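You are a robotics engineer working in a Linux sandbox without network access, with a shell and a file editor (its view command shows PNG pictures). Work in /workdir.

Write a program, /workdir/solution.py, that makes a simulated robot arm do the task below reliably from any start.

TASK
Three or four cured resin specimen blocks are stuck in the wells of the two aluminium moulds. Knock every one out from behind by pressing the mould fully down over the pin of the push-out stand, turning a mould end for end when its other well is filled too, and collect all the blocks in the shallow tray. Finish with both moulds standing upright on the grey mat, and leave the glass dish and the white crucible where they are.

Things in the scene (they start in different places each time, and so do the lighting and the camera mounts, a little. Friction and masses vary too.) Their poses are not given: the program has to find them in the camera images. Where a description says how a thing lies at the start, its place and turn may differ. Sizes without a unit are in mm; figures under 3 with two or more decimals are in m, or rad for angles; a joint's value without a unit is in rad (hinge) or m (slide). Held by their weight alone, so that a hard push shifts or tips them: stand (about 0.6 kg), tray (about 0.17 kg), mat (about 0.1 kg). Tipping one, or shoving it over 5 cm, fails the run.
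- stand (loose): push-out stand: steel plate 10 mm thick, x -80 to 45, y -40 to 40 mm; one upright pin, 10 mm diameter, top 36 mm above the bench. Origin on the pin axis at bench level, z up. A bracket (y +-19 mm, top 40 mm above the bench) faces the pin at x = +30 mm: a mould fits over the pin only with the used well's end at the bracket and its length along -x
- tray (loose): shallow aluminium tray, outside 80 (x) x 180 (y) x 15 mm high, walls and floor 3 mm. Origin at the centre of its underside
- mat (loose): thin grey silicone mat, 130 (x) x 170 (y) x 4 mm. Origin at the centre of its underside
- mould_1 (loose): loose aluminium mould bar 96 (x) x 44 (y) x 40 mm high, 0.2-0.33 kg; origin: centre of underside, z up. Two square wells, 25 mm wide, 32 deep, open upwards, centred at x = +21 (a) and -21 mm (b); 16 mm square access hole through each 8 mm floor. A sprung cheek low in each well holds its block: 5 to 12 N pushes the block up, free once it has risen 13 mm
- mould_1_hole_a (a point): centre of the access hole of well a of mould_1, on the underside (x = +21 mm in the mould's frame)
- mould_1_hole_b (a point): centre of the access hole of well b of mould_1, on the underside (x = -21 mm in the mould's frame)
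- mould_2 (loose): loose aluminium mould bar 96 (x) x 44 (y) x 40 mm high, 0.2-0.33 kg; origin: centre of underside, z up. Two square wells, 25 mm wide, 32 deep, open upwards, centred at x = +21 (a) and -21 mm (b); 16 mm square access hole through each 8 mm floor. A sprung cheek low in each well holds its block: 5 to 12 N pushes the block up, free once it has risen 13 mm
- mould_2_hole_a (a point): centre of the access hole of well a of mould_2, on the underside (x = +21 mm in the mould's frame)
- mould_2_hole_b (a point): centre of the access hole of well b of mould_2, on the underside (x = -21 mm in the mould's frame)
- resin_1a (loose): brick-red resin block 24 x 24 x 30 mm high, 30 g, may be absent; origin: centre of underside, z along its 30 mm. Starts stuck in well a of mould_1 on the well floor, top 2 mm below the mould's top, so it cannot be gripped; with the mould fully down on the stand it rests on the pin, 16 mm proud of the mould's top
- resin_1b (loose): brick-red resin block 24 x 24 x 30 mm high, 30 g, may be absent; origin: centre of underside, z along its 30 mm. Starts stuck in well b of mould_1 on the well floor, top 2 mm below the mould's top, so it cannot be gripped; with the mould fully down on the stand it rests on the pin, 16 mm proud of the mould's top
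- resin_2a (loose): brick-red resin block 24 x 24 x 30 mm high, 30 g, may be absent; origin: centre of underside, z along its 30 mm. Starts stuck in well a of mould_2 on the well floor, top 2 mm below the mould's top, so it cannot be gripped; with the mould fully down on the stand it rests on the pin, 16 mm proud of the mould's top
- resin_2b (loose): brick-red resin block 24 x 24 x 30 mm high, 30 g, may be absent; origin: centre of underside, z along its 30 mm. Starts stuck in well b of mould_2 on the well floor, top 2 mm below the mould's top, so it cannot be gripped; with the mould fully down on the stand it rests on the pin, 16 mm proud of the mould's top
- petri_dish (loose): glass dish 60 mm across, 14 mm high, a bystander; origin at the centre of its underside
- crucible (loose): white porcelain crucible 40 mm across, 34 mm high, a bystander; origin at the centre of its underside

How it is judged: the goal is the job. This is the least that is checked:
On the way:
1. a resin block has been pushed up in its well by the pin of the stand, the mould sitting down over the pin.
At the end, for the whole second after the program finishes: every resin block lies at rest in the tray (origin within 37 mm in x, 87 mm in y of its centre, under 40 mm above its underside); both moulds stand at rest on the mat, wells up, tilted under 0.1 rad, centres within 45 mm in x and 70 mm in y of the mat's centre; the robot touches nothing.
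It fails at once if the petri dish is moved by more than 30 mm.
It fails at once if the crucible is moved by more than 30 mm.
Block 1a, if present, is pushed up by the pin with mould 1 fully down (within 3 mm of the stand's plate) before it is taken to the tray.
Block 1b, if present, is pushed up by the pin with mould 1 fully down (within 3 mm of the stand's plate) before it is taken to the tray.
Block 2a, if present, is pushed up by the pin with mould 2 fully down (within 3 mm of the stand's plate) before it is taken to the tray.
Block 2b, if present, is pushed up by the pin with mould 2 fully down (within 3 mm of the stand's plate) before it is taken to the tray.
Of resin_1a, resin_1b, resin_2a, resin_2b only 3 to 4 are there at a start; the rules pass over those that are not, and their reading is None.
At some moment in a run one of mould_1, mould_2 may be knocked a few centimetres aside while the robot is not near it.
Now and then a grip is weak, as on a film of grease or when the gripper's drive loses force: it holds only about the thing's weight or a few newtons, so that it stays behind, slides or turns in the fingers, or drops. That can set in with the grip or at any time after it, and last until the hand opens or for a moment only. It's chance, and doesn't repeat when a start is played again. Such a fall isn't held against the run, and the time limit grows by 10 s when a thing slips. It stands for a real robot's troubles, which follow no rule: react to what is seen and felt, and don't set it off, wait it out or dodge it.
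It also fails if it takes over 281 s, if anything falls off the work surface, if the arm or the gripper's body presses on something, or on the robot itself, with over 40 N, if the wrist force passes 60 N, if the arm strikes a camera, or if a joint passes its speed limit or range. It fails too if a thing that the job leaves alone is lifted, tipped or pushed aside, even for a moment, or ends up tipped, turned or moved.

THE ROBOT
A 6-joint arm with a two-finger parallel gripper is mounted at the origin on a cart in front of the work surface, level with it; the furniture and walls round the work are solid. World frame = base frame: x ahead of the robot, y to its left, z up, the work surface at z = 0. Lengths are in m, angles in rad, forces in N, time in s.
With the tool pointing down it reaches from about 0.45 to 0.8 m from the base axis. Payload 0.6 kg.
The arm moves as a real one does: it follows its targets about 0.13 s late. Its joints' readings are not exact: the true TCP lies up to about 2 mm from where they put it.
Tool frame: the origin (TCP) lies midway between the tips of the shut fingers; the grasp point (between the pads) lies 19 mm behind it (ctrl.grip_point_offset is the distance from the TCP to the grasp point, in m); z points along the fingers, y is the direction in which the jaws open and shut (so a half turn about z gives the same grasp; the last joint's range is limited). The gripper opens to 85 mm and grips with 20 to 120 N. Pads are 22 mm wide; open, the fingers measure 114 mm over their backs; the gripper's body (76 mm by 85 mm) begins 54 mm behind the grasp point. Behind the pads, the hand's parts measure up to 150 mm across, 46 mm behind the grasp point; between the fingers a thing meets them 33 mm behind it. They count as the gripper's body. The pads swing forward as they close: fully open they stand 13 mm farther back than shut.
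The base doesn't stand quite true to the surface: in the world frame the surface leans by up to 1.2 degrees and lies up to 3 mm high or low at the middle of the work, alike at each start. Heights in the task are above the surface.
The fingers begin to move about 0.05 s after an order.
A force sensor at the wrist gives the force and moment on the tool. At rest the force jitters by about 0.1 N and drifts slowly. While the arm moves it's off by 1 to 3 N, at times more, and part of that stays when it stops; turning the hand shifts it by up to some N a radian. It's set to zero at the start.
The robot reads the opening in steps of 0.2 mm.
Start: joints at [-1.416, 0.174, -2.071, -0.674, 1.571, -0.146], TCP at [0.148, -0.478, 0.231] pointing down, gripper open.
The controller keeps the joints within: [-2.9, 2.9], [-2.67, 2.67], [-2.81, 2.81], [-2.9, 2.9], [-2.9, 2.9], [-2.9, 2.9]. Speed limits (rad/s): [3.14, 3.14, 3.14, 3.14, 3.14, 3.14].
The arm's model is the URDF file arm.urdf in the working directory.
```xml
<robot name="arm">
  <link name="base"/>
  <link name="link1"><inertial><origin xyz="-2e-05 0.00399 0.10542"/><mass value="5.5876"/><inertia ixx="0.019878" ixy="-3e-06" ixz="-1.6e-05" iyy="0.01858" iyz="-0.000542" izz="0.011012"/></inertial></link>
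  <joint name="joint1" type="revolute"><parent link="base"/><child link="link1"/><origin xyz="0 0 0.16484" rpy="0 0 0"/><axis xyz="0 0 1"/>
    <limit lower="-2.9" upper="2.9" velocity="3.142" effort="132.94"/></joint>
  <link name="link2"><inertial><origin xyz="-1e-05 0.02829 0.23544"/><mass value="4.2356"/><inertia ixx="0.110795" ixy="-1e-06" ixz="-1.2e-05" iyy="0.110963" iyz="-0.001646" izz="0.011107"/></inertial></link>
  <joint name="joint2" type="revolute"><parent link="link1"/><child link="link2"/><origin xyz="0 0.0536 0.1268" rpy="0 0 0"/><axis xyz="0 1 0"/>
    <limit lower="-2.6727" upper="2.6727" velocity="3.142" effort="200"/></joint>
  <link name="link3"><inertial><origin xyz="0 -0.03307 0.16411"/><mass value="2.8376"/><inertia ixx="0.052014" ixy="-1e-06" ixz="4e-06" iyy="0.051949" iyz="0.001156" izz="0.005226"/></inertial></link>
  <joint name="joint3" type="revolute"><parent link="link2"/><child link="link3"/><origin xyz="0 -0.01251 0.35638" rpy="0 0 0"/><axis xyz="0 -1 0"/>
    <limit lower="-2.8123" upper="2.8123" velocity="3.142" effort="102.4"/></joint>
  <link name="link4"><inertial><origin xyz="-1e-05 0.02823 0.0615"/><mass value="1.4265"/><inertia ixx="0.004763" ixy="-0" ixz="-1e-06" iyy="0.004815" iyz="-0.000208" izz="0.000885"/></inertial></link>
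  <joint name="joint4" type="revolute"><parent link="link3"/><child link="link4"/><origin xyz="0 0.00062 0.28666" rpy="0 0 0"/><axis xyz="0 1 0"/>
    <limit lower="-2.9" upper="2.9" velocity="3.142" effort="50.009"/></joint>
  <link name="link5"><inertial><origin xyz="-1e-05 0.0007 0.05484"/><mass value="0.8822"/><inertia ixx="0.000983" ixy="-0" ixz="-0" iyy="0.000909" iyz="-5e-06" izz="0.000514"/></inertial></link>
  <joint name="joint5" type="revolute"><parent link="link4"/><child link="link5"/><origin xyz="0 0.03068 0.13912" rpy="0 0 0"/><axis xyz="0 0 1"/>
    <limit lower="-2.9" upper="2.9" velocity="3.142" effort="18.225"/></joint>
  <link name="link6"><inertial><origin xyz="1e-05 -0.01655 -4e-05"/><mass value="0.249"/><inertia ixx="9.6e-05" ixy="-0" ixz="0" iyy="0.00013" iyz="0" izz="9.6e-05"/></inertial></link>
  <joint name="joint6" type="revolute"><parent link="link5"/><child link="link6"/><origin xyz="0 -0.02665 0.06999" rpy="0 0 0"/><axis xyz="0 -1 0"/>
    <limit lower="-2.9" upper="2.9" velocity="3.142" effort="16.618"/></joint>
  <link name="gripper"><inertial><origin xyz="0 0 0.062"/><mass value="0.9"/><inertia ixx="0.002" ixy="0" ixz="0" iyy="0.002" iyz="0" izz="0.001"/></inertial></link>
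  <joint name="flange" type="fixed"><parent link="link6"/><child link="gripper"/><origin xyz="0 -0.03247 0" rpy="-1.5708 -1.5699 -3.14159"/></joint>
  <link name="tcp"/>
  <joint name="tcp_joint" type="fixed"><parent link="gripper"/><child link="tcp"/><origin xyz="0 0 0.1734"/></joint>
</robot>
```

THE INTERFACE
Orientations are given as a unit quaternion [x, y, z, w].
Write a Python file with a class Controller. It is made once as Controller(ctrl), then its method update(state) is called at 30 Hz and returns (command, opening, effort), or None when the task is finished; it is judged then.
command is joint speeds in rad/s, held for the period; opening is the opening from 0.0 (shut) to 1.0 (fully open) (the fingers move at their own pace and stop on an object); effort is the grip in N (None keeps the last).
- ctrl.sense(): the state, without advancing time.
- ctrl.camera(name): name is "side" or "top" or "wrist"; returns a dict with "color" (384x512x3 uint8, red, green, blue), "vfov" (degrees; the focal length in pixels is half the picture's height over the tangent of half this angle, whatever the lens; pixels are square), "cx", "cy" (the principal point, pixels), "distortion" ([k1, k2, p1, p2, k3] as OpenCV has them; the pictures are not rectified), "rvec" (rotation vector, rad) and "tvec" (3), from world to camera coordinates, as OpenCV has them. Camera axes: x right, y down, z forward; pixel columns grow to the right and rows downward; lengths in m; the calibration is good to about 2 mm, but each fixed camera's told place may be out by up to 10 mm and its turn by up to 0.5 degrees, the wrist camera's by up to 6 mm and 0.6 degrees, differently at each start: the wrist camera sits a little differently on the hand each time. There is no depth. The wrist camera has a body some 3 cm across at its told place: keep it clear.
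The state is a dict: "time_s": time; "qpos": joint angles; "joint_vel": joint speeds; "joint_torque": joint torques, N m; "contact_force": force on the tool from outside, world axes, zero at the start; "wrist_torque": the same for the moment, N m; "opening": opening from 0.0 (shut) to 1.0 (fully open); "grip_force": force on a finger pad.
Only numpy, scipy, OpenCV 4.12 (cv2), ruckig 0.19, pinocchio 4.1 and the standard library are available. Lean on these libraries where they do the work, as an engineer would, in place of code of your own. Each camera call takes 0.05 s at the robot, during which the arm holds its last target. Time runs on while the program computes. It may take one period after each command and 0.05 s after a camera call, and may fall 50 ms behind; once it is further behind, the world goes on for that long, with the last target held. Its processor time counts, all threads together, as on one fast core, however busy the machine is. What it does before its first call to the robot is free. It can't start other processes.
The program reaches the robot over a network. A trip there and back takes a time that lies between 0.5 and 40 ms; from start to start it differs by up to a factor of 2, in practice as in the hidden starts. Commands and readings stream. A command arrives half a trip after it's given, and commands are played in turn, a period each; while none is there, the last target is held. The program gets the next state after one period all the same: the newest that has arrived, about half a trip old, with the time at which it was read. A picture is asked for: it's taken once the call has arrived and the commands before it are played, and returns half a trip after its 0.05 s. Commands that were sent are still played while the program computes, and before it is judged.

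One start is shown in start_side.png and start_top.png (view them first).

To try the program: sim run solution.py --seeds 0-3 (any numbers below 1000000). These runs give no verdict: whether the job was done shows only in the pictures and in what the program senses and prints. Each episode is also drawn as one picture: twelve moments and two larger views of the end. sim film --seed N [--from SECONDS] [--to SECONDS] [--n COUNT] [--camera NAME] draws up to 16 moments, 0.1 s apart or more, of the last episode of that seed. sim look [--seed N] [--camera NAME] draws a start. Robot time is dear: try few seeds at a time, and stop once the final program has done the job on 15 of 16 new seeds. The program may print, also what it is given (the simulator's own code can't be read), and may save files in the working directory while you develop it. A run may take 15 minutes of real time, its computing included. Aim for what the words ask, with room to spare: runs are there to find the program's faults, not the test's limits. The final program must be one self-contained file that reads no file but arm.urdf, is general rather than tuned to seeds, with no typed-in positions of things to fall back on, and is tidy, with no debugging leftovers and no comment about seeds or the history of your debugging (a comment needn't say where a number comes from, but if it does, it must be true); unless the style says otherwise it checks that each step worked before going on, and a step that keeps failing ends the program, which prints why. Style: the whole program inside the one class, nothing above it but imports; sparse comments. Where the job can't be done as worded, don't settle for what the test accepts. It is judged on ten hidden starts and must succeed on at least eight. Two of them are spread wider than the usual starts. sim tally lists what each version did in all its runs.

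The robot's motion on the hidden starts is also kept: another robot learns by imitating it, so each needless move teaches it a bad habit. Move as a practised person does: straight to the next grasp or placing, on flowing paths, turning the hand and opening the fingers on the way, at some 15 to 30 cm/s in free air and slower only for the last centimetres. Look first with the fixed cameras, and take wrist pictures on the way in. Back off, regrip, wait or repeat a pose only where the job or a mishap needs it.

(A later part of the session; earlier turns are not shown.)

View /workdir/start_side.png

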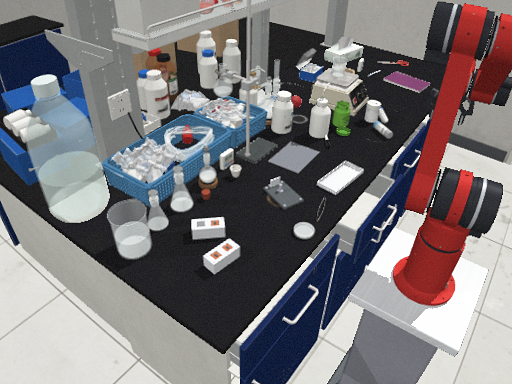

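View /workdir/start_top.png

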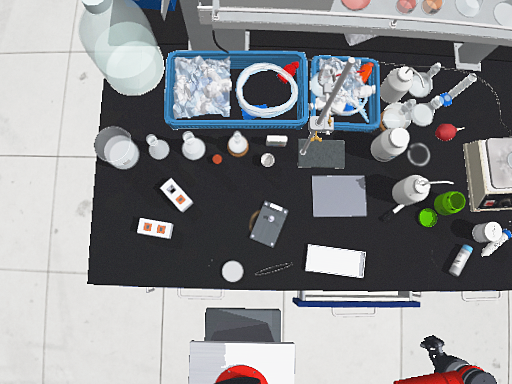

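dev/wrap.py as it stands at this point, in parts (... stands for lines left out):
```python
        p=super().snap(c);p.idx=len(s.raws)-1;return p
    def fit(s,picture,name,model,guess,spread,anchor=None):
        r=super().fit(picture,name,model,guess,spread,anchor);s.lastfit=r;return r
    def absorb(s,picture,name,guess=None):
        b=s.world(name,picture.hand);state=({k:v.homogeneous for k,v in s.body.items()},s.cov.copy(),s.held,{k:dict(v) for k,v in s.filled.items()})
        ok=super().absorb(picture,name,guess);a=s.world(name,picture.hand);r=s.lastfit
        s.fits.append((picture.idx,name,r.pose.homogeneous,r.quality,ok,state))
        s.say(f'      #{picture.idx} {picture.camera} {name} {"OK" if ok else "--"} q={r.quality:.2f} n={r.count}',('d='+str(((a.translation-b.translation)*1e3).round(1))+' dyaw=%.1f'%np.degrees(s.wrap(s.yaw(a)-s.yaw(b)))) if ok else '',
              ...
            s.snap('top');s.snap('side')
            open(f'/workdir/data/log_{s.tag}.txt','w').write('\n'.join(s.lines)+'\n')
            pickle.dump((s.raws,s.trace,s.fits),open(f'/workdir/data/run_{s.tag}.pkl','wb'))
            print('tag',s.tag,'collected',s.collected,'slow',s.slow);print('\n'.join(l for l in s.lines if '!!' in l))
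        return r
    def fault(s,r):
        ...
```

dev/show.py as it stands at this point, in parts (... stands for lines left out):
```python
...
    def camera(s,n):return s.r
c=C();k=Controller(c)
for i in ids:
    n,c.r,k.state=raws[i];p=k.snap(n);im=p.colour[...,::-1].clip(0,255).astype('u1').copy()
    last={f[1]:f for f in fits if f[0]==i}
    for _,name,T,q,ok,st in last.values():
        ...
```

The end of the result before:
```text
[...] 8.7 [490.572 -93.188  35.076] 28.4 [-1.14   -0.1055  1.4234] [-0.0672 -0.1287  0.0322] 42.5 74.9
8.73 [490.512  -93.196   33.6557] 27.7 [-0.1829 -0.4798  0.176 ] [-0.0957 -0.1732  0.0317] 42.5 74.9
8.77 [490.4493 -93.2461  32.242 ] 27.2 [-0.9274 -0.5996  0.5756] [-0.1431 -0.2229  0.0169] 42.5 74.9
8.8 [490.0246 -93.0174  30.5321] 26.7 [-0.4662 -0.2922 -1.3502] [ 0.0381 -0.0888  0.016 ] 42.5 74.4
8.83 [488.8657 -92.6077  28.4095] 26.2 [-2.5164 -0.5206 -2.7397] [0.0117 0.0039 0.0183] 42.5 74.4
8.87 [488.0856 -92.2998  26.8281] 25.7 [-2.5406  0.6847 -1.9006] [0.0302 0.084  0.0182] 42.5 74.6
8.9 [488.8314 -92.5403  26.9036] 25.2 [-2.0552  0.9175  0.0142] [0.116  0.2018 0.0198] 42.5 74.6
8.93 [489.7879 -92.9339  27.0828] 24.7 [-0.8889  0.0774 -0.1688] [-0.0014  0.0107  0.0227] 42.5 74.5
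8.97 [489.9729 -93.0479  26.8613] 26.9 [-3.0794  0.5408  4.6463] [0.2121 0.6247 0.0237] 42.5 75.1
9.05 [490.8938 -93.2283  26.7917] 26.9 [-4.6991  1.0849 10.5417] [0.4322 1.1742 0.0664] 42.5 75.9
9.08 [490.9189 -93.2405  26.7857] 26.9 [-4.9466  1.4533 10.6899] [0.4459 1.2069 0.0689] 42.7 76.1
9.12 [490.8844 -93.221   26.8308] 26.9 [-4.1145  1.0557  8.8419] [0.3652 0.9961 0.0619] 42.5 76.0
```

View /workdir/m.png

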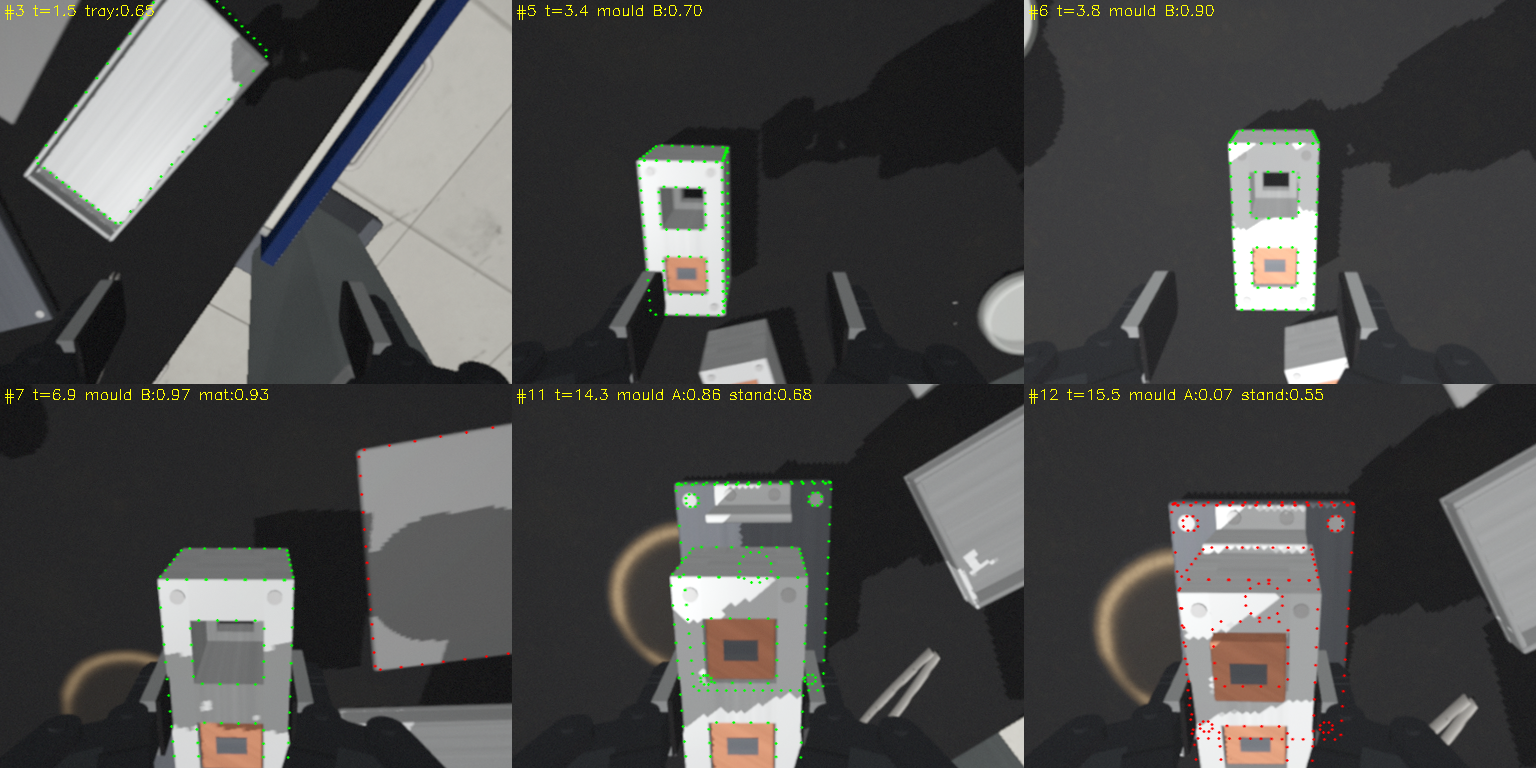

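```bash
cd /workdir; python -c "
import pickle,numpy as np
r,t,f=pickle.load(open('data/run_1810.pkl','rb'))
print([(round(s['time_s'],1),round(s['grip_force'])) for s in t[::3] if s['held']])
for i,(x,y) in [(6,(240,262)),(6,(262,255)),(5,(160,265)),(11,(205,260)),(11,(215,355)),(11,(115,230)),(11,(108,240)),(11,(240,195)),(11,(180,270))]: print(i,r[i][1]['color'][y,x])
"
```

```text
[(5.1, 75), (5.2, 75), (5.3, 75), (5.4, 74), (5.5, 74), (5.6, 74), (5.7, 74), (5.8, 74), (5.9, 74), (6.0, 75), (6.1, 75), (6.2, 75), (6.3, 75), (6.4, 75), (6.5, 75), (6.6, 75), (6.7, 75), (6.8, 75), (6.9, 75), (7.0, 75), (7.1, 74), (7.2, 75), (7.3, 75), (7.4, 75), (7.5, 75), (7.6, 75), (7.7, 75), (7.8, 75), (7.9, 75), (8.0, 75), (12.2, 76), (12.3, 76), (12.4, 75), (12.5, 75), (12.6, 75), (12.7, 69), (12.8, 66), (12.9, 66), (13.0, 66), (13.1, 66), (13.2, 66), (13.3, 66), (13.4, 66), (13.5, 66), (13.6, 66), (13.7, 66), (13.9, 66), (14.0, 66), (14.1, 66), (14.2, 66), (14.3, 66), (14.4, 66), (14.5, 66), (14.6, 66), (14.7, 66), (14.8, 66), (14.9, 66), (15.0, 66), (15.1, 65), (15.2, 72), (15.3, 72), (15.4, 74)]
6 [212 177 167]
6 [255 201 163]
5 [214 149 117]
11 [149  98  74]
11 [205 149 124]
11 [130 113  90]
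11 [71 65 59]
11 [238 239 240]
11 [158 159 160]
```

```bash
cd /workdir; cat > dev/edit1.py <<'E'
s=open('solution.py').read()
def rep(a,b,n=1):
    global s
    assert a in s,a
    s=s.replace(a,b) if n==0 else s.replace(a,b,n)
def between(a,b,new):
    global s
    i=s.index(a);j=s.index(b,i) if b else len(s);s=s[:i]+new+s[j:]
rep("import ruckig\n","import ruckig\nfrom scipy.spatial.transform import Rotation\n")
rep("MAX_TRIES = 4","MAX_TRIES = 6")
rep("    ANYHOW = (0.015, 0.015, 0.01, 0.2, 0.2, 0.15)","    TUMBLED = (0.008, 0.008, 0.01, 0.2, 0.2, 0.1)")
rep("SLIPPED = (0.01, 0.0005, 0.01, 0.005, 0.3, 0.005)","SLIPPED = (0.005, 0.0005, 0.01, 0.005, 0.25, 0.005)")
rep('''        self.filled = {}
        self.held = None
''','''        self.filled = {}
        self.stored = []
        self.forces = []
        self.held = self.lost = None
        self.stand_seen = False
''')
rep('''                self.script.throw(self.Mishap(f"{self.let_go()} slipped out of the fingers"))''','''                self.lost = self.held
                self.let_go()
                self.script.throw(self.Mishap(f"{self.lost} slipped out of the fingers"))''')
rep('''        mould = self.box_edges(self.MOULD)
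''','''        mould = self.box_edges(self.MOULD, sides=False)
        walls = self.box_edges(self.MOULD)[len(mould):]
''')
rep("model(mould, 0.04)","model(mould, 0.04, walls)")
between('        redness = (red','    def eye(','''        return SimpleNamespace(camera=camera, told=told, matrix=lens.matrix, hand=hand, smear=smear,
                               width=self.width(), red=red, green=green, blue=blue,
                               warmth=np.clip(1200 * (red - blue) / (red + blue + 40), 0, 240))

''')
rep('channel="red"','channel="warmth"')
rep("(picture.colour.max(2) < 115)","(np.max([picture.red, picture.green, picture.blue], axis=0) < 115)")
between('    def search(','        image = cv2.GaussianBlur(image, (5, 5), 0.7)','''    def plan_view(self, picture, image, corner, cells, cell, height):
        """An image resampled onto a level grid of the surface frame; columns run along x."""
        plane = self.eye(picture).inverse() * self.body["surface"] * self.pose(*corner, height)
        homography = picture.matrix @ np.c_[plane.rotation[:, :2] * cell / 2, plane.translation]
        return cv2.pyrDown(cv2.warpPerspective(image, homography, tuple(2 * int(n) for n in cells),
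                                               flags=cv2.INTER_LINEAR | cv2.WARP_INVERSE_MAP))

    @staticmethod
    def downhill(image, blur, floor):
        """The direction in which an image darkens; short where the slope is below `floor`."""
        image = cv2.GaussianBlur(image, (0, 0), blur)
        dx, dy = (cv2.Sobel(image, cv2.CV_32F, *order, scale=-1 / 8) for order in ((1, 0), (0, 1)))
        strength = cv2.magnitude(dx, dy) + floor
        return dx / strength, dy / strength

    def search(self, picture, model, centre, reach, lift, turns, count):
        """The likeliest level poses of a model near `centre`, from the outline of its top."""
        cell, outline = model.cell, model.outline
        margin = int(np.linalg.norm(outline[:, :2], axis=1).max() / cell) + 2
        inner = 2 * (np.broadcast_to(reach, 2) / cell).astype(int) + 1
        corner = np.asarray(centre[:2]) - (inner // 2 + margin) * cell
        dx, dy = self.downhill(self.plan_view(picture, getattr(picture, model.channel), corner, inner + 2 * margin,
                                              cell, lift + model.height), 0.7, 8)
''')
between('        image = cv2.GaussianBlur(image, (5, 5), 0.7)','        best, best_turn','')
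rep('''    def find_edges(''','''    def anneal(self, picture, model, start, sigmas):
        """Random search round a pose (in camera coordinates) for one whose edges lie on the picture's."""
        rows, pivot = model.fine[::2], np.array([0, 0, 0.75 * model.height])
        ends = np.r_[rows[:, :3], rows[:, :3] + 1e-3 * np.cross(rows[:, 3:6], rows[:, 6:9])] - pivot
        origin, moves = self.apply(start, pivot), np.zeros((1, 6))
        for scale, blur in ((1, 4), (0.4, 3), (0.2, 2), (0.1, 1.5)):
            dx, dy = self.downhill(getattr(picture, model.channel), blur, 6 / blur)
            moves = np.r_[moves, np.repeat(moves, 600 // len(moves), 0) + self.random.normal(size=(600, 6)) * sigmas * scale]
            turned = start.rotation @ Rotation.from_rotvec(moves[:, 3:]).as_matrix()
            centres = origin + moves[:, :3] @ start.rotation.T
            points = ends @ turned.transpose(0, 2, 1) + centres[:, None]
            where, along = np.split(self.pixels(picture, points.reshape(-1, 3)).reshape(len(moves), -1, 2), 2, axis=1)
            normal = (along - where) @ [[0, 1], [-1, 0]]
            view = -(centres[:, None] @ turned) - ends[:len(rows)]
            shown = ((view * rows[:, 3:6]).sum(2) > 0) & ((rows[:, 9] == 0) | ((view * rows[:, 6:9]).sum(2) < 0))
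            slope = self.sample(dx, where) * normal[..., 0] + self.sample(dy, where) * normal[..., 1]
            score = (shown * slope / (np.linalg.norm(normal, axis=2) + 1e-9)).sum(1) / (shown.sum(1) + 10)
            best = np.argsort(-score)[:20]
            moves = moves[best]
        return pin.SE3(turned[best[0]], centres[best[0]] - turned[best[0]] @ pivot)

    def find_edges(''')
rep("        self.lenses = {}\n","        self.lenses = {}\n        self.random = np.random.default_rng(0)\n")
rep("        if len(rows) < 16:","        if len(rows) < 20:")
between('    def expect(','    def support(','''    def parent(self, picture, name):
        """The frame that a thing's pose is kept in, in camera coordinates."""
        return self.eye(picture).inverse() * (picture.hand if name == self.held else self.body["surface"])

    def expect(self, picture, name):
        """A thing's pose in the camera, its Jacobian on the filter's state, and its covariance."""
        parent = self.parent(picture, name)
        seen = parent * self.body[name]
        jacobian = np.zeros((6, len(self.cov)))
        jacobian[:, self.span(picture.camera)] = -np.eye(6)
        jacobian[:, self.span(name)] = seen.action
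        doubts = [*(seen.action * ([0.0003] * 3 + [0.008, 0.008, 0.003])).T,
                  np.r_[seen.translation * (0.005 if picture.camera == "wrist" else 0.025), 0, 0, 0]]
        if picture.camera != "wrist":
            doubts += list(0.0015 * np.eye(6)[:2])
        if name != self.held:
            jacobian[:, self.span("surface")] = parent.action
            doubts.append(picture.smear / 2)
        return seen, jacobian, jacobian @ self.cov @ jacobian.T + np.transpose(doubts) @ np.array(doubts)

    def fit_expected(self, picture, name, guess=None):
        seen, _, spread = self.expect(picture, name)
        return self.fit(picture, name, self.models[name], seen if guess is None else guess, spread, seen)

    def fit_freely(self, picture, name, guess, sigmas):
        variances = np.hypot(sigmas, (0, 0, 0.002, 0.01, 0.01, 0)) ** 2
        fit = self.fit(picture, name, self.models[name], guess, guess.action * variances @ guess.action.T)
        fit.sigmas = sigmas
        return fit

    def absorb(self, picture, name, fit):
        """Learns from a fit, if it is good and plausible."""
        seen, jacobian, spread = self.expect(picture, name)
        offset, prior = pin.log6(fit.pose * seen.inverse()).vector, np.linalg.inv(spread)
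        if fit.quality < 0.6 or offset @ prior @ offset > 25:
            return False
        gain = self.cov @ jacobian.T @ prior
        self.cov -= gain @ (spread - np.linalg.inv(fit.info + prior)) @ gain.T
        self.cov = (self.cov + self.cov.T) / 2
        for body, change in zip(self.BODIES, (gain @ offset).reshape(-1, 6)):
            self.body[body] = self.body[body] * pin.exp6(change)
        return True

''')
between('    def track(','    def other(','''    def track(self, picture, name, reach=0.07):
        """Updates a thing's pose from a picture, looking about for it if it does not fit where expected."""
        fit = self.fit_expected(picture, name)
        if fit.quality >= 0.75 and self.absorb(picture, name, fit):
            return True
        if fit.count < 30 and name != self.lost:
            return False
        rival = max(self.rivals(picture, name, reach), key=lambda rival: rival.quality, default=None)
        better = rival is not None and rival.quality >= max(0.65, fit.quality + 0.1)
        if not better and self.absorb(picture, name, fit):
            return True
        if rival is None or rival.quality < 0.65:
            return False
        if not self.absorb(picture, name, self.fit_expected(picture, name, rival.pose)):
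            pose = self.parent(picture, name).inverse() * rival.pose
            if rival.sigmas is self.RESTING:
                pose = self.levelled(pose) if name in self.MOULDS else self.pose(*pose.translation[:2], 0, self.yaw(pose))
            self.reset(name, pose, rival.sigmas)
            self.absorb(picture, name, self.fit_expected(picture, name, rival.pose))
            if name in self.MOULDS:
                self.match_wells(picture, name)
        return True

    def rivals(self, picture, name, reach):
        """Fits of other poses that a thing may have taken."""
        last, model, parent = self.body[name], self.models[name], self.parent(picture, name)
        if name == self.held:
            return [self.fit_freely(picture, name, self.anneal(picture, model, parent * last, self.SLIPPED), self.SLIPPED)]
        if name not in self.MOULDS:
            turns = self.yaw(last) + np.radians(np.arange(-9, 10, 3))
            return [self.fit_freely(picture, name, parent * guess, self.RESTING)
                    for guess in self.search(picture, model, last.translation, 0.035, 0.0, turns, 2)]
        other = (self.body["surface"].inverse() * self.world(self.other(name))).translation
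        turns = self.yaw(last) + np.radians(np.arange(-90, 90, 6))
        guesses = [self.levelled(guess) for guess in self.search(
            picture, model, last.translation, reach, last.translation[2], turns, 3)
            if np.linalg.norm((guess.translation - other)[:2]) > 0.03]
        fits = [self.fit_freely(picture, name, parent * guess, self.RESTING) for guess in guesses]
        if name == self.lost and picture.camera == "wrist" and all(fit.quality < 0.8 for fit in fits):
            guesses += self.search(picture, model, last.translation, reach, 0.025, turns, 2)
            fits += [self.fit_freely(picture, name, self.anneal(picture, model, parent * guess, self.TUMBLED), self.TUMBLED)
                     for guess in (last, *guesses)]
        return fits

    def resin_share(self, picture, name, end):
        ring = np.array([(x, y, 0.039) for x in (-0.008, 0, 0.008) for y in (-0.008, 0, 0.008) if x or y])
        points = self.apply(self.world(name, picture.hand), ring + (end * self.WELL, 0, 0))
        return np.mean(self.sample(picture.warmth, self.project(picture, points)) > 110)

    def match_wells(self, picture, name):
        """A mould found anew may be end for end."""
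        filled = self.wells(name)
        if len(filled) == 1 and self.resin_share(picture, name, -filled[0]) > self.resin_share(picture, name, filled[0]) + 0.4:
            self.filled[name] = {end: not full for end, full in self.filled[name].items()}

    def resin_blobs(self, picture, height=0.025):
        """Resin-coloured patches within reach: (place in the surface frame, area in blocks)."""
        hue = (picture.red - picture.green) / np.maximum(picture.red - picture.blue, 1)
        mask = np.float32((picture.warmth > 130) & (hue > 0.5) & (hue < 0.85))
        corner, cell = np.array([0.28, -0.56]), 0.002
        plan = np.uint8(self.plan_view(picture, mask, corner, (260, 560), cell, height) > 0.4)
        plan = cv2.morphologyEx(plan, cv2.MORPH_CLOSE, np.ones((5, 5), np.uint8))
        plan = cv2.morphologyEx(plan, cv2.MORPH_OPEN, np.ones((5, 5), np.uint8))
        _, _, stats, centres = cv2.connectedComponentsWithStats(plan)
        return [(np.r_[corner + centre * cell, height], area * (cell / self.BLOCK) ** 2)
                for centre, area in zip(centres[1:], stats[1:, cv2.CC_STAT_AREA]) if area > 45]

''')
rep('''                self.filled[name] = {1: False, -1: False}
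                self.read_wells(top, name)
''','''                self.filled[name] = {end: bool(self.resin_share(top, name, end) > 0.4) for end in (1, -1)}
''')
rep('''            self.absorb(top, name)
''','''            self.absorb(top, name, self.fit_expected(top, name))
        self.decoys = [place for picture in (top, side) for place, _ in self.resin_blobs(picture)
                       if all(np.linalg.norm(place - self.body[name].translation) > 0.075 for name in self.MOULDS)]
''')
rep('''                    self.halt_descent()
                    return gap''','''                    self.halt_descent()
                    yield
                    return gap''')
between('    def let_go(','    def release(','''    def let_go(self, sigmas=RESTING):
        """Notes that the held thing now lies under the hand, and opens the fingers."""
        name, pose = self.held, self.body["surface"].inverse() * self.world(self.held)
        self.held = None
        self.reset(name, self.levelled(pose), sigmas)
        self.open_to(self.held_width + 0.012)

''')
rep('''            self.open_to(widths[1] + 0.012)
''','''            self.open_to(max(self.width(), widths[1]) + 0.012)
            self.reset(name, self.levelled(self.body["surface"].inverse() * self.hand()), self.RESTING)
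            self.lost = name
''') if 0 else rep('''            self.open_to(widths[1] + 0.012)
''','''            self.open_to(max(self.width(), widths[1]) + 0.012)
            self.lost = name
''')
rep('''                   ("stand", (-0.0175, 0, 0), (0.064, 0.042, 0.011))]
''','''                   ("stand", (-0.0175, 0, 0), (0.064, 0.042, 0.011))]
        solids += [("tray", (side * 0.0385, 0, 0), (0.005, 0.092, 0.016)) for side in (-1, 1)]
        solids += [("tray", (0, side * 0.0885, 0), (0.042, 0.005, 0.016)) for side in (-1, 1)]
''')
rep('''        yield from self.near(0.9)
        yield from self.look("tray")
''','')
between('    def pick_mould(','    def carry(','''    def pick_mould(self, name):
        on_stand = self.support(self.body[name].translation) == self.PLATE or self.pinned(name)
        width = 0.058 if on_stand else 0.066
        grip = self.mould_grip(name, width)

        def goal():
            return self.world(name) * grip

        yield from self.leave(0.1, self.body[name].translation[2] + 0.045 if on_stand else 0.045)
        self.head(goal())
        self.climb(goal().translation[2] + (0.07 if on_stand else 0.1))
        self.open_to(width)
        if not self.stand_seen:
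            stand = self.world("stand").translation
            yield from self.until(lambda: self.hand().translation[1] > stand[1] - 0.03 or self.level.left < 0.7)
            self.stand_seen = bool((yield from self.look("stand")))
        yield from self.near(0.2)
        expected = self.world(name).translation
        if not (yield from self.look(name)):
            yield from self.near(0)
            yield from self.wait(0.15)
            if not (yield from self.look(name)):
                self.lost = name
                raise self.Mishap(f"{name} is not where it was expected")
        askew = self.tilt(self.body[name]) > 0.1
        if askew:
            width = 0.075
        grip = self.mould_grip(name, width)
        self.open_to(width)
        self.head(goal())
        if np.linalg.norm(self.world(name).translation - expected) > 0.003:
            self.climb(goal().translation[2] + 0.045, 0.12)
            yield from self.near(0.1)
            yield from self.look(name)
            self.head(goal())
        yield from self.near(0 if askew else 0.2)
        careful = askew or self.fingers_blocked(goal(), width + 0.01, name)
        if (yield from self.lower(goal().translation[2], 0.06 if careful else 0.12)) > 0.008:
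            self.lost = name
            raise self.Mishap(f"the fingers met something on the way down to {name}")
        resting = self.world(name)
        yield from self.close_on(name, (0.039, 0.048), 70.0)
        x, _, z = (self.hand().inverse() * resting).translation
        self.reset(name, self.pose(x, 0, z, self.yaw(grip)), self.GRIPPED)
        if not self.filled[name].get(self.pinned(name)):
            yield from self.leave(self.CARRY - z, self.CARRY - z - (0.024 if on_stand else 0.035))

''')
between('    def set_down(','    def change_grip(','''    def set_down(self, name, place):
        goal = place * self.body[name].inverse()
        self.head(goal)
        yield from self.near(0.15)
        gap = yield from self.lower(goal.translation[2], 0.12, (0.005, 0.02), seat=True)
        yield from self.release()
        if gap > 0.005:
            self.lost = name
            raise self.Mishap(f"{name} came to rest too high")

    def press(self, name):
        def goal():
            return self.on_pin(end) * self.body[name].inverse()

        end = self.pinned(name)
        if not self.filled[name].get(end):
            grip = self.body[name].inverse()
            end = min(self.wells(name), key=lambda end: self.turning(self.twist_now(), self.on_pin(end) * grip))
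            if not np.isfinite(self.turning(0, goal())):
                yield from self.change_grip(name)
                return
            yield from self.carry(name, lambda: self.on_pin(end), "stand")
            yield from self.near(0.3)
            self.climb(goal().translation[2] + self.BRACKET - self.PLATE + 0.008, 0.06)
            yield from self.near(0)
        yield from self.look(name, "stand")
        self.head(goal())
        yield from self.near(0.1)
        gap = yield from self.lower(goal().translation[2], 0.04, (0.002, 0.015), seat=True,
                                    limit=lambda gap: 7.0 if gap > 0.022 else 22.0)
        self.loosen(name, (0.0005, 0, 0.001, 0, 0.02, 0))
        self.loosen("stand", (0.0005, 0.0005, 0, 0, 0, 0.005))
        seen = name in (yield from self.look(name, "stand"))
        if gap > 0.022 and self.hole(name, end)[2] > 0.033:
            self.loosen("stand", (0.003, 0.003, 0, 0, 0, 0.02))
            yield from self.leave(self.CARRY + self.MOULD_GRIP, self.CARRY + self.MOULD_GRIP)
            self.head(self.hand() * self.pose(0.003))
            self.body[name] = self.body[name]
            raise self.Mishap(f"{name} did not go over the pin")
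        down, pose = seen and self.is_down(name), self.body["surface"].inverse() * self.world(name)
        yield from self.release()
        if not down:
            self.reset(name, pose, self.TUMBLED)
            self.lost = name
            raise self.Mishap(f"{name} did not go fully down")

''')
rep('''            self.head(self.hand() * self.pose(0.003))
            self.body[name] = self.body[name]
''','')
rep('''        end = self.pinned(name)
        if not self.filled[name].get(end):
''','''        end = self.pinned(name)
        if not self.filled[name].get(end):
''')
rep('''        """The end of the mould whose hole is over the pin, or 0."""
        return next((end for end in (1, -1) if np.linalg.norm(self.hole(name, end)[:2]) < 0.008), 0)''','''        """The end of the mould whose hole has the pin in it, or 0."""
        holes = {end: self.hole(name, end) for end in (1, -1)}
        return next((end for end, (x, y, z) in holes.items() if np.hypot(x, y) < 0.008 and z < 0.033), 0)''')
between('    def take_block(',None,'''    def nearest_way(self, hand):
        return min((hand, hand * self.pose(yaw=np.pi)), key=lambda way: self.turning(self.twist_now(), way))

    def grip_block(self, block, widths):
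        self.reset("block", self.body["surface"].inverse() * block, self.RESTING)
        yield from self.close_on("block", widths, 30.0)
        depth = (self.hand().inverse() * block).translation[2]
        self.body["block"] = self.pose(z=depth)
        yield from self.leave(self.CARRY + 0.005 - depth, 0.052 - depth)

    def take_block(self, name):
        end = self.pinned(name)
        block = self.world(name) * self.pose(end * self.WELL, 0, self.PIN - self.PLATE)
        goal = self.nearest_way(block * self.pose(z=self.BLOCK_GRIP))
        self.head(goal)
        if self.z() > goal.translation[2] + 0.005:
            self.open_to(0.05)
            yield from self.near(0.1)
            yield from self.lower(goal.translation[2], 0.08)
        else:
            self.climb(goal.translation[2])
            yield from self.until(lambda: self.level.left + self.height.left == 0)
        self.filled[name][end] = False
        yield from self.grip_block(block, (0.02, 0.028))

    def drop_block(self):
        def room(spot):
            return min([1.0] + [np.abs(np.subtract(spot, block) / (0.03, 0.055)).max() for block in self.stored])

        def goal():
            return self.nearest_way(self.world("tray") * self.pose(*spot, self.TRAY_FLOOR) * self.body["block"].inverse())

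        spot = max(itertools.product((0.016, -0.016), (-0.036, 0.036, 0.0, -0.064, 0.064)), key=room)
        self.head(goal())
        if not self.stored:
            yield from self.near(0.5)
            yield from self.look("tray")
            self.head(goal())
        yield from self.near(0.35)
        crowded = room(spot) < 1
        yield from self.lower(goal().translation[2] + 0.0005, 0.15, (0.035 if crowded else 0.012, 0.05), limit=lambda gap: 6.0)
        yield from self.release()
        self.stored.append(spot)

    # ---- after a mishap

    def recover(self):
        """Looks down on where the lost thing was last, and finds it again."""
        name = self.lost
        x, y, _ = self.world(name).translation
        x, y = np.array([x, y]) * np.clip(np.hypot(x, y), 0.42, 0.75) / np.hypot(x, y)
        self.head(self.pose(*self.level.goal.current_position[:2], 0, self.yaw(self.hand())))
        yield from self.leave(0.14, 0.085)
        self.head(self.pose(x, y, 0, self.heading(x, y) - self.twist_now()))
        self.open_to(0.075)
        yield from self.until(lambda: self.level.left + self.height.left == 0)
        yield from self.wait(0.15)
        picture = self.snap("wrist")
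        self.loosen("stand", (0.002, 0.002, 0, 0, 0, 0.02))
        self.track(picture, "stand")
        if name == "block":
            yield from self.recover_block(picture)
        elif self.track(picture, name, 0.1):
            self.lost = None
        elif not (self.track(self.snap("top"), name, 0.2) and np.hypot(*(self.world(name).translation[:2] - (x, y))) > 0.03):
            raise self.Mishap(f"{name} cannot be found standing anywhere")

    def in_tray(self, point):
        """A point's place in the tray, or None if it is outside."""
        x, y, _ = self.apply(self.body["tray"].inverse(), point)
        return (x, y) if abs(x) < 0.032 and abs(y) < 0.082 else None

    def strays(self, picture):
        """Resin that is not in the tray, not stuck in a well and was not there from the start."""
        eye = (self.body["surface"].inverse() * self.eye(picture)).translation
        known = list(self.decoys)
        for name in self.MOULDS:
            for end in self.wells(name):
                top = self.apply(self.body[name], (end * self.WELL, 0, 0.038))
                known.append(eye + (top - eye) * (eye[2] - 0.025) / (eye[2] - top[2]))
        return [place for place, area in self.resin_blobs(picture) if area < 6 and self.in_tray(place) is None
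                and all(np.linalg.norm(place - spot) > 0.018 for spot in known)]

    def locate_block(self, picture, place):
        """The best fit of a standing or lying block to a patch of resin."""
        parent, fits = self.parent(picture, "block"), []
        eye = parent.inverse().translation
        lifts = {0.0, self.MAT, self.PLATE, self.PIN} | {self.body[name].translation[2] + 0.04 for name in self.MOULDS}
        for model, lift in itertools.product(self.block_shapes, lifts):
            self.models["block"] = model
            centre = eye + (place - eye) * (eye[2] - lift - 0.02) / (eye[2] - place[2])
            guess = self.search(picture, model, centre, 0.012, lift, np.radians(np.arange(0, 180, 10)), 1)[0]
            on_pin = np.linalg.norm((guess.translation - self.body["stand"].translation)[:2]) < 0.008
            if abs(lift - self.support(guess.translation, self.MOULDS)) < 0.003 or (on_pin and lift == self.PIN):
                for sigmas, start in ((self.RESTING, parent * guess),
                                      (self.TUMBLED, self.anneal(picture, model, parent * guess, np.multiply(self.TUMBLED, 0.5)))):
                    fit = self.fit_freely(picture, "block", start, sigmas)
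                    fit.quality -= 0.15 * (sigmas is self.TUMBLED)
                    fit.pose, fit.height = parent.inverse() * fit.pose, model.height
                    fits.append(fit)
        return max(fits, key=lambda fit: fit.quality, default=None)

    def recover_block(self, picture):
        for name in self.MOULDS:
            if self.pinned(name):
                self.track(picture, name, 0.02)
        last = self.body["block"].translation
        places = sorted(self.strays(picture), key=lambda place: np.linalg.norm(place - last))
        if not places or np.linalg.norm((places[0] - last)[:2]) > 0.06:
            places = places or self.strays(self.snap("top")) or self.strays(self.snap("side"))
            if places:
                self.body["block"] = self.pose(*min(places, key=lambda place: np.linalg.norm(place - last))[:2])
                self.rounds += 1
                if self.rounds % 3 == 0:
                    raise self.Mishap("the block cannot be seen from close by")
            elif not self.count_tray(picture) and not self.count_tray(self.snap("top")):
                self.body["block"] = self.body["tray" if self.in_tray(last) is None else "stand"]
                raise self.Mishap("the block cannot be found")
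            else:
                self.lost = None
            return
        fit = self.locate_block(picture, places[0])
        if fit is None or fit.quality < 0.4:
            fit = SimpleNamespace(pose=self.levelled(self.pose(*places[0])), height=self.BLOCK)
        middle = self.apply(fit.pose, (0, 0, fit.height / 2))
        for name, end in itertools.product(self.MOULDS, (1, -1)):
            x, y, z = self.apply(self.body[name].inverse(), middle)
            if np.hypot(x - end * self.WELL, y) < 0.005 and z < 0.048:
                self.filled[name][end], self.lost = True, None
                return
        yield from self.pick_stray(middle, self.yaw(fit.pose), fit.height)

    def count_tray(self, picture):
        """Whether the tray holds one block more than was put there; if so, notes where they lie."""
        blobs = [(self.in_tray(place), area) for place, area in self.resin_blobs(picture) if self.in_tray(place)]
        blocks = [spot for spot, area in blobs for _ in range(max(1, int(area / 1.15 + 0.3)))]
        if len(blocks) > len(self.stored):
            self.stored = blocks[:len(self.stored) + 1]
            return True
        return False

    def pick_stray(self, middle, yaw, height):
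        def cost(option):
            skew, quarter, raised = option
            hand = block * self.pose(0, 0, height - 0.014 + raised, skew + quarter * np.pi / 2)
            return (self.turning(self.twist_now(), hand) + 400 * self.crowding(hand) + 8 * abs(skew) + 600 * raised
                    + 30 * self.fingers_blocked(hand, 0.046, "block")), hand

        block = self.body["surface"] * self.pose(*middle[:2], middle[2] - height / 2, yaw)
        options = itertools.product((0, -0.3, 0.3, -0.6, 0.6), range(4), (0, 0.006))
        _, goal = min(map(cost, options), key=lambda pair: pair[0])
        self.open_to(0.046)
        self.head(goal)
        self.climb(max(goal.translation[2] + 0.03, self.bench() + 0.07))
        yield from self.near(0.1)
        if (yield from self.lower(goal.translation[2], 0.06)) > 0.008:
            raise self.Mishap("the fingers met something on the way down to the block")
        self.lost = None
        yield from self.grip_block(block, (0.02, 0.037))

    # ---- the job

    def todo(self):
        return [name for name in self.MOULDS if self.wells(name) or not self.is_parked(name)]

    def step(self):
        if self.lost:
            yield from self.recover()
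        elif self.held == "block":
            yield from self.drop_block()
        elif self.held:
            yield from self.press(self.held) if self.wells(self.held) else self.park(self.held)
        else:
            stand = self.body["stand"].translation
            name = min(self.todo(), key=lambda name: np.linalg.norm(self.body[name].translation - stand))
            if self.is_down(name) and self.filled[name][self.pinned(name)]:
                yield from self.take_block(name)
            else:
                yield from self.pick_mould(name)

    def job(self):
        self.rounds = 0
        try:
            self.survey()
        except self.Mishap as mishap:
            print(f"Stopped: {mishap}")
            return
        self.start_motion()
        yield from self.pass_over_stand()
        failures = {}
        while self.lost or self.held or self.todo():
            try:
                yield from self.step()
                if not (self.lost or self.held or self.todo()):
                    yield from self.leave(0.11, 0.1)
                    yield from self.look(*self.MOULDS)
            except self.Mishap as mishap:
                stage = (len(self.stored), len(self.todo()))
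                failures[stage] = failures.get(stage, 0) + 1
                if failures[stage] >= self.MAX_TRIES:
                    print(f"Stopped: {mishap}")
                    return
                print(f"{self.state['time_s']:.1f} s: {mishap}")
        yield from self.wait(0.2)
''')
rep("    PLATE, BRACKET, MAT, TRAY_FLOOR = 0.010, 0.040, 0.004, 0.003","    PLATE, PIN, BRACKET, MAT, TRAY_FLOOR = 0.010, 0.036, 0.040, 0.004, 0.003")
rep("    BLOCK, BLOCK_HEIGHT = 0.024, 0.030","    BLOCK = 0.024")
open('solution.py','w').write(s)

w=open('dev/wrap.py').read()
w=w.replace("def absorb(s,picture,name,guess=None)","def absorb(s,picture,name,guess)").replace("r=s.lastfit","r=guess").replace("s.collected","len(s.stored)")
open('dev/wrap.py','w').write(w)
for f in('dev/show.py','dev/resid.py'):
    w=open(f).read().replace("p.colour[...,::-1]","cv2.merge([p.blue,p.green,p.red])");open(f,'w').write(w)
E
python dev/edit1.py && python - <<'E'
s=open('/workdir/dev/wrap.py').read()
s=s.replace("    def absorb(","""    def track(s,picture,name,*a):
        t=time.process_time();state=({k:v.homogeneous for k,v in s.body.items()},s.cov.copy(),s.held,{k:dict(v) for k,v in s.filled.items()});n=len(s.fits)
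        ok=super().track(picture,name,*a)
        if n==len(s.fits): s.say(f'      #{picture.idx} {picture.camera} {name} none q={s.lastfit.quality:.2f} n={s.lastfit.count}');s.fits.append((picture.idx,name,s.lastfit.pose.homogeneous,s.lastfit.quality,ok,state))
        return ok
    def reset(s,name,pose,sig):
        super().reset(name,pose,sig)
        if hasattr(s,'state') and sig in (s.TUMBLED,s.SLIPPED,s.RESTING) and name!='block' and s.state['time_s']>0: s.say('      !!reset',name,(pose.translation*1e3).round(0),np.degrees(pin.rpy.matrixToRpy(pose.rotation)).round(0))
    def absorb(""",1)
s=s.replace("import pickle,","np.set_printoptions(suppress=True)\nimport pickle,")
open('/workdir/dev/wrap.py','w').write(s)
E
dev/run.sh 2; cat $(ls -t data/log* | head -1)
```

```text
seed 2: ran (47.16 s, 0.08 s of it while the program computed)
  peaks (forces smoothed over 0.04 s; joint_speed as a share of its limit): {'wrist_N': 24.66, 'joint_speed': 0.64}
  printed:
    tag 1903 collected 3 slow [(0.0, 195), (25.7, 77), (43.2, 74)]
seed 2 drawn, picture: /workdir/pics/film_7_2.png
1 run
  0.00       #0 top stand OK q=0.93 n=42 d=[-0.1  1.2 -2.1] dyaw=-2.0 
  0.00       #0 top mat OK q=1.00 n=56 d=[ 1.  -2.2 -1.4] dyaw=1.0 
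  0.00       #0 top tray OK q=1.00 n=64 d=[-0.7 -1.6 -1.6] dyaw=0.0 
  0.00       #0 top mould A OK q=1.00 n=74 d=[ 1.7 -0.1  0.1] dyaw=0.4 
  0.00       #0 top mould B OK q=0.97 n=74 d=[1.8 0.6 0.5] dyaw=-0.2 
  1.91 >> pick_mould mould B
  2.17       #3 wrist stand OK q=0.88 n=89 d=[-6.8  0.6  1. ] dyaw=0.8 
  3.36       #4 wrist mould B OK q=0.96 n=87 d=[-1.5 -1.6  6.8] dyaw=0.6 
  3.77       #5 wrist mould B OK q=0.97 n=86 d=[-0.3 -1.4  0.5] dyaw=0.1 
  4.53    lower gap 0.3 Fz 1.2 Fxy 2.6 xyerr [-1.2 -0.4]
  4.86    width 42.5 75.69953083992004
  5.19 >> press mould B
  6.92       #6 wrist mould B OK q=1.00 n=54 d=[-0.1  0.3  0.4] dyaw=-0.0 held [ -0.6   0.  -13.8][  0.1  -0.  180. ]
  7.01       #6 wrist stand none q=0.00 n=15
  7.54       #7 wrist mould B OK q=1.00 n=54 d=[-0.  0.  0.] dyaw=-0.0 held [ -0.6   0.  -13.8][  0.1  -0.1 179.9]
  7.62       #7 wrist stand OK q=0.95 n=43 d=[ 2.  -3.7  1.5] dyaw=0.1 
  9.19    lower gap 2.5 Fz 22.2 Fxy 4.6 xyerr [ 3.1 -1.4]
  9.19       #8 wrist mould B OK q=0.94 n=56 d=[-0.2  0.2 -0.1] dyaw=0.0 held [  2.6  -0.1 -14.4][  0.2   0.8 179.9]
  9.28       #8 wrist stand OK q=0.77 n=52 d=[1.  0.  0.2] dyaw=-0.0 
  9.35       #9 top mould A OK q=1.00 n=74 d=[-0.1  0.1 -0. ] dyaw=-0.0 
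  9.43 >> take_block mould B
 10.30    width 23.0 34.25347783137113
 10.57 >> drop_block
 11.70       #10 wrist tray -- q=0.00 n=31  
 12.88    lower gap 0.8 Fz 2.6 Fxy 2.4 xyerr [-0.2 -0.1]
 12.92       #11 top mould A OK q=1.00 n=74 d=[-0.  0. -0.] dyaw=-0.0 
 13.00 >> pick_mould mould B
 14.17       #12 wrist mould B OK q=0.88 n=63 d=[0.1 0.9 0.6] dyaw=-0.7 
 15.15    lower gap 1.1 Fz 1.1 Fxy 2.3 xyerr [-1.1 -0.3]
 15.42    width 42.7 74.31758880615234
 15.75 >> park mould B
 16.35       #13 wrist mould B OK q=0.91 n=54 d=[ 0.9 -0.5  0.8] dyaw=0.0 held [ -0.1  -0.  -13.2][-0.1  0.2  0. ]
 16.43       #13 wrist mat none q=0.00 n=18
 16.47 >> set_down mould B
 17.87    lower gap 1.1 Fz 3.9 Fxy 3.4 xyerr [ 1.  -0.8]
 17.90       #14 top mould A OK q=1.00 n=74 d=[ 0.  0. -0.] dyaw=-0.0 
 17.99 >> pick_mould mould A
 20.43       #15 wrist mould A OK q=1.00 n=93 d=[0.1 0.6 0.7] dyaw=0.4 
 21.68    lower gap 1.2 Fz 1.3 Fxy 2.2 xyerr [ 0.1 -0.9]
 22.01    width 42.7 75.36182641983032
 22.34 >> press mould A
 23.51       #16 wrist mould A OK q=0.97 n=54 d=[ 0.5 -0.3  0.5] dyaw=0.0 held [ -0.7   0.  -13.8][   0.    -0.2 -180. ]
 23.59       #16 wrist stand OK q=0.87 n=60 d=[ 0.8 -0.5 -0.3] dyaw=-0.3 
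 24.09       #17 wrist mould A OK q=0.81 n=54 d=[ 0. -0.  0.] dyaw=-0.0 held [ -1.3  -0.1 -13.8][  0.1   0.1 179.9]
 24.18       #17 wrist stand OK q=0.73 n=52 d=[-0.1  0.2 -0.3] dyaw=0.0 
 25.71    lower gap 2.2 Fz 25.6 Fxy 7.1 xyerr [ 3.9 -1.7]
 25.71       #18 wrist mould A OK q=0.70 n=42 d=[ 0. -0.  0.] dyaw=-0.0 held [ -1.   -0.1 -13.8][  0.1  -0.2 179.8]
 25.79       #18 wrist stand -- q=0.50 n=47  
 25.86       #19 top mould B OK q=0.97 n=74 d=[ 1.4 -2.   0.1] dyaw=-0.5 
 25.94 >> take_block mould A
 26.81    width 23.2 32.524918131530285
 27.07 >> drop_block
 28.91    lower gap 1.3 Fz 1.9 Fxy 3.0 xyerr [-0.4 -0.1]
 28.94       #20 top mould B OK q=0.97 n=74 d=[ 0.2 -0.2  0. ] dyaw=-0.0 
 29.03 >> pick_mould mould A
 30.43       #21 wrist mould A OK q=0.92 n=58 d=[-3.4  3.2  0.5] dyaw=0.2 
 30.75       #22 wrist mould A OK q=0.88 n=75 d=[-0.1 -0.8  0.3] dyaw=0.0 
 31.53    lower gap 0.6 Fz 1.2 Fxy 2.3 xyerr [-1.2  0.1]
 31.80    width 42.7 73.35273385047913
 32.13 >> press mould A
 33.67       #23 wrist mould A OK q=0.97 n=54 d=[0.2 0.4 0.9] dyaw=-0.1 held [ -0.6  -0.2 -13.2][  0.1   0.1 179.9]
 33.75       #23 wrist stand OK q=0.75 n=59 d=[-1.4  1.2 -0.2] dyaw=0.0 
 34.25       #24 wrist mould A OK q=0.97 n=54 d=[0.  0.1 0. ] dyaw=-0.0 held [ -0.6  -0.3 -13.1][  0.2  -0.1 179.9]
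 34.33       #24 wrist stand OK q=0.89 n=49 d=[0.1 0.1 0. ] dyaw=-0.1 
 35.80    lower gap 2.1 Fz 22.6 Fxy 5.5 xyerr [ 3.  -1.3]
 35.80       #25 wrist mould A OK q=0.94 n=54 d=[-0.2  0.2 -0.1] dyaw=-0.0 held [ -0.3  -0.3 -13.2][  0.2   0.6 179.9]
 35.88       #25 wrist stand OK q=0.79 n=50 d=[ 1.1 -0.2  0. ] dyaw=-0.1 
 35.95       #26 top mould B OK q=0.97 n=74 d=[ 0.1 -0.   0. ] dyaw=-0.0 
 36.04 >> take_block mould A
 36.91    width 23.2 33.19754767580889
 37.17 >> drop_block
 39.41    lower gap 1.4 Fz 0.5 Fxy 2.5 xyerr [-0.3 -0.1]
 39.51 >> pick_mould mould A
 40.67       #27 wrist mould A OK q=0.89 n=67 d=[-0.9  1.4  0.3] dyaw=-1.3 
 41.69    lower gap 1.4 Fz 1.6 Fxy 2.2 xyerr [-1.2 -0.3]
 41.96    width 42.7 73.6725640296936
 42.29 >> park mould A
 43.16       #28 wrist mould A OK q=0.72 n=54 d=[ 0.7 -0.4  0.9] dyaw=-0.0 held [ -0.3  -0.1 -13.2][-0.   0.2 -0. ]
 43.24       #28 wrist mould B OK q=0.91 n=53 d=[-1.   0.3  0.8] dyaw=0.2 
 43.27       #28 wrist mat none q=0.00 n=19
 43.31 >> set_down mould A
 44.74    lower gap 1.0 Fz 2.8 Fxy 1.9 xyerr [ 0.6 -0.8]
 45.44       #29 wrist mould A OK q=0.70 n=86 d=[ 0.3 -0.2  0.4] dyaw=0.4 
 45.52       #29 wrist mould B -- q=0.57 n=93  
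 45.76 wrist [-0.8 -4.9  0.3] [ 0.19 -0.37  0.63]
 45.76 top [1.3 2.6 0.8] [-0.17  0.1  -0.19]
 45.76 surface [ 0.  -0.1  3.1] [0.5  0.18 0.  ]
 45.76 mould A on mat [13. 43.  4.]
 45.76 mould B on mat [ -3. -38.   4.]
 45.76 slow [(0.0, 195), (25.7, 77), (43.2, 74)]
```

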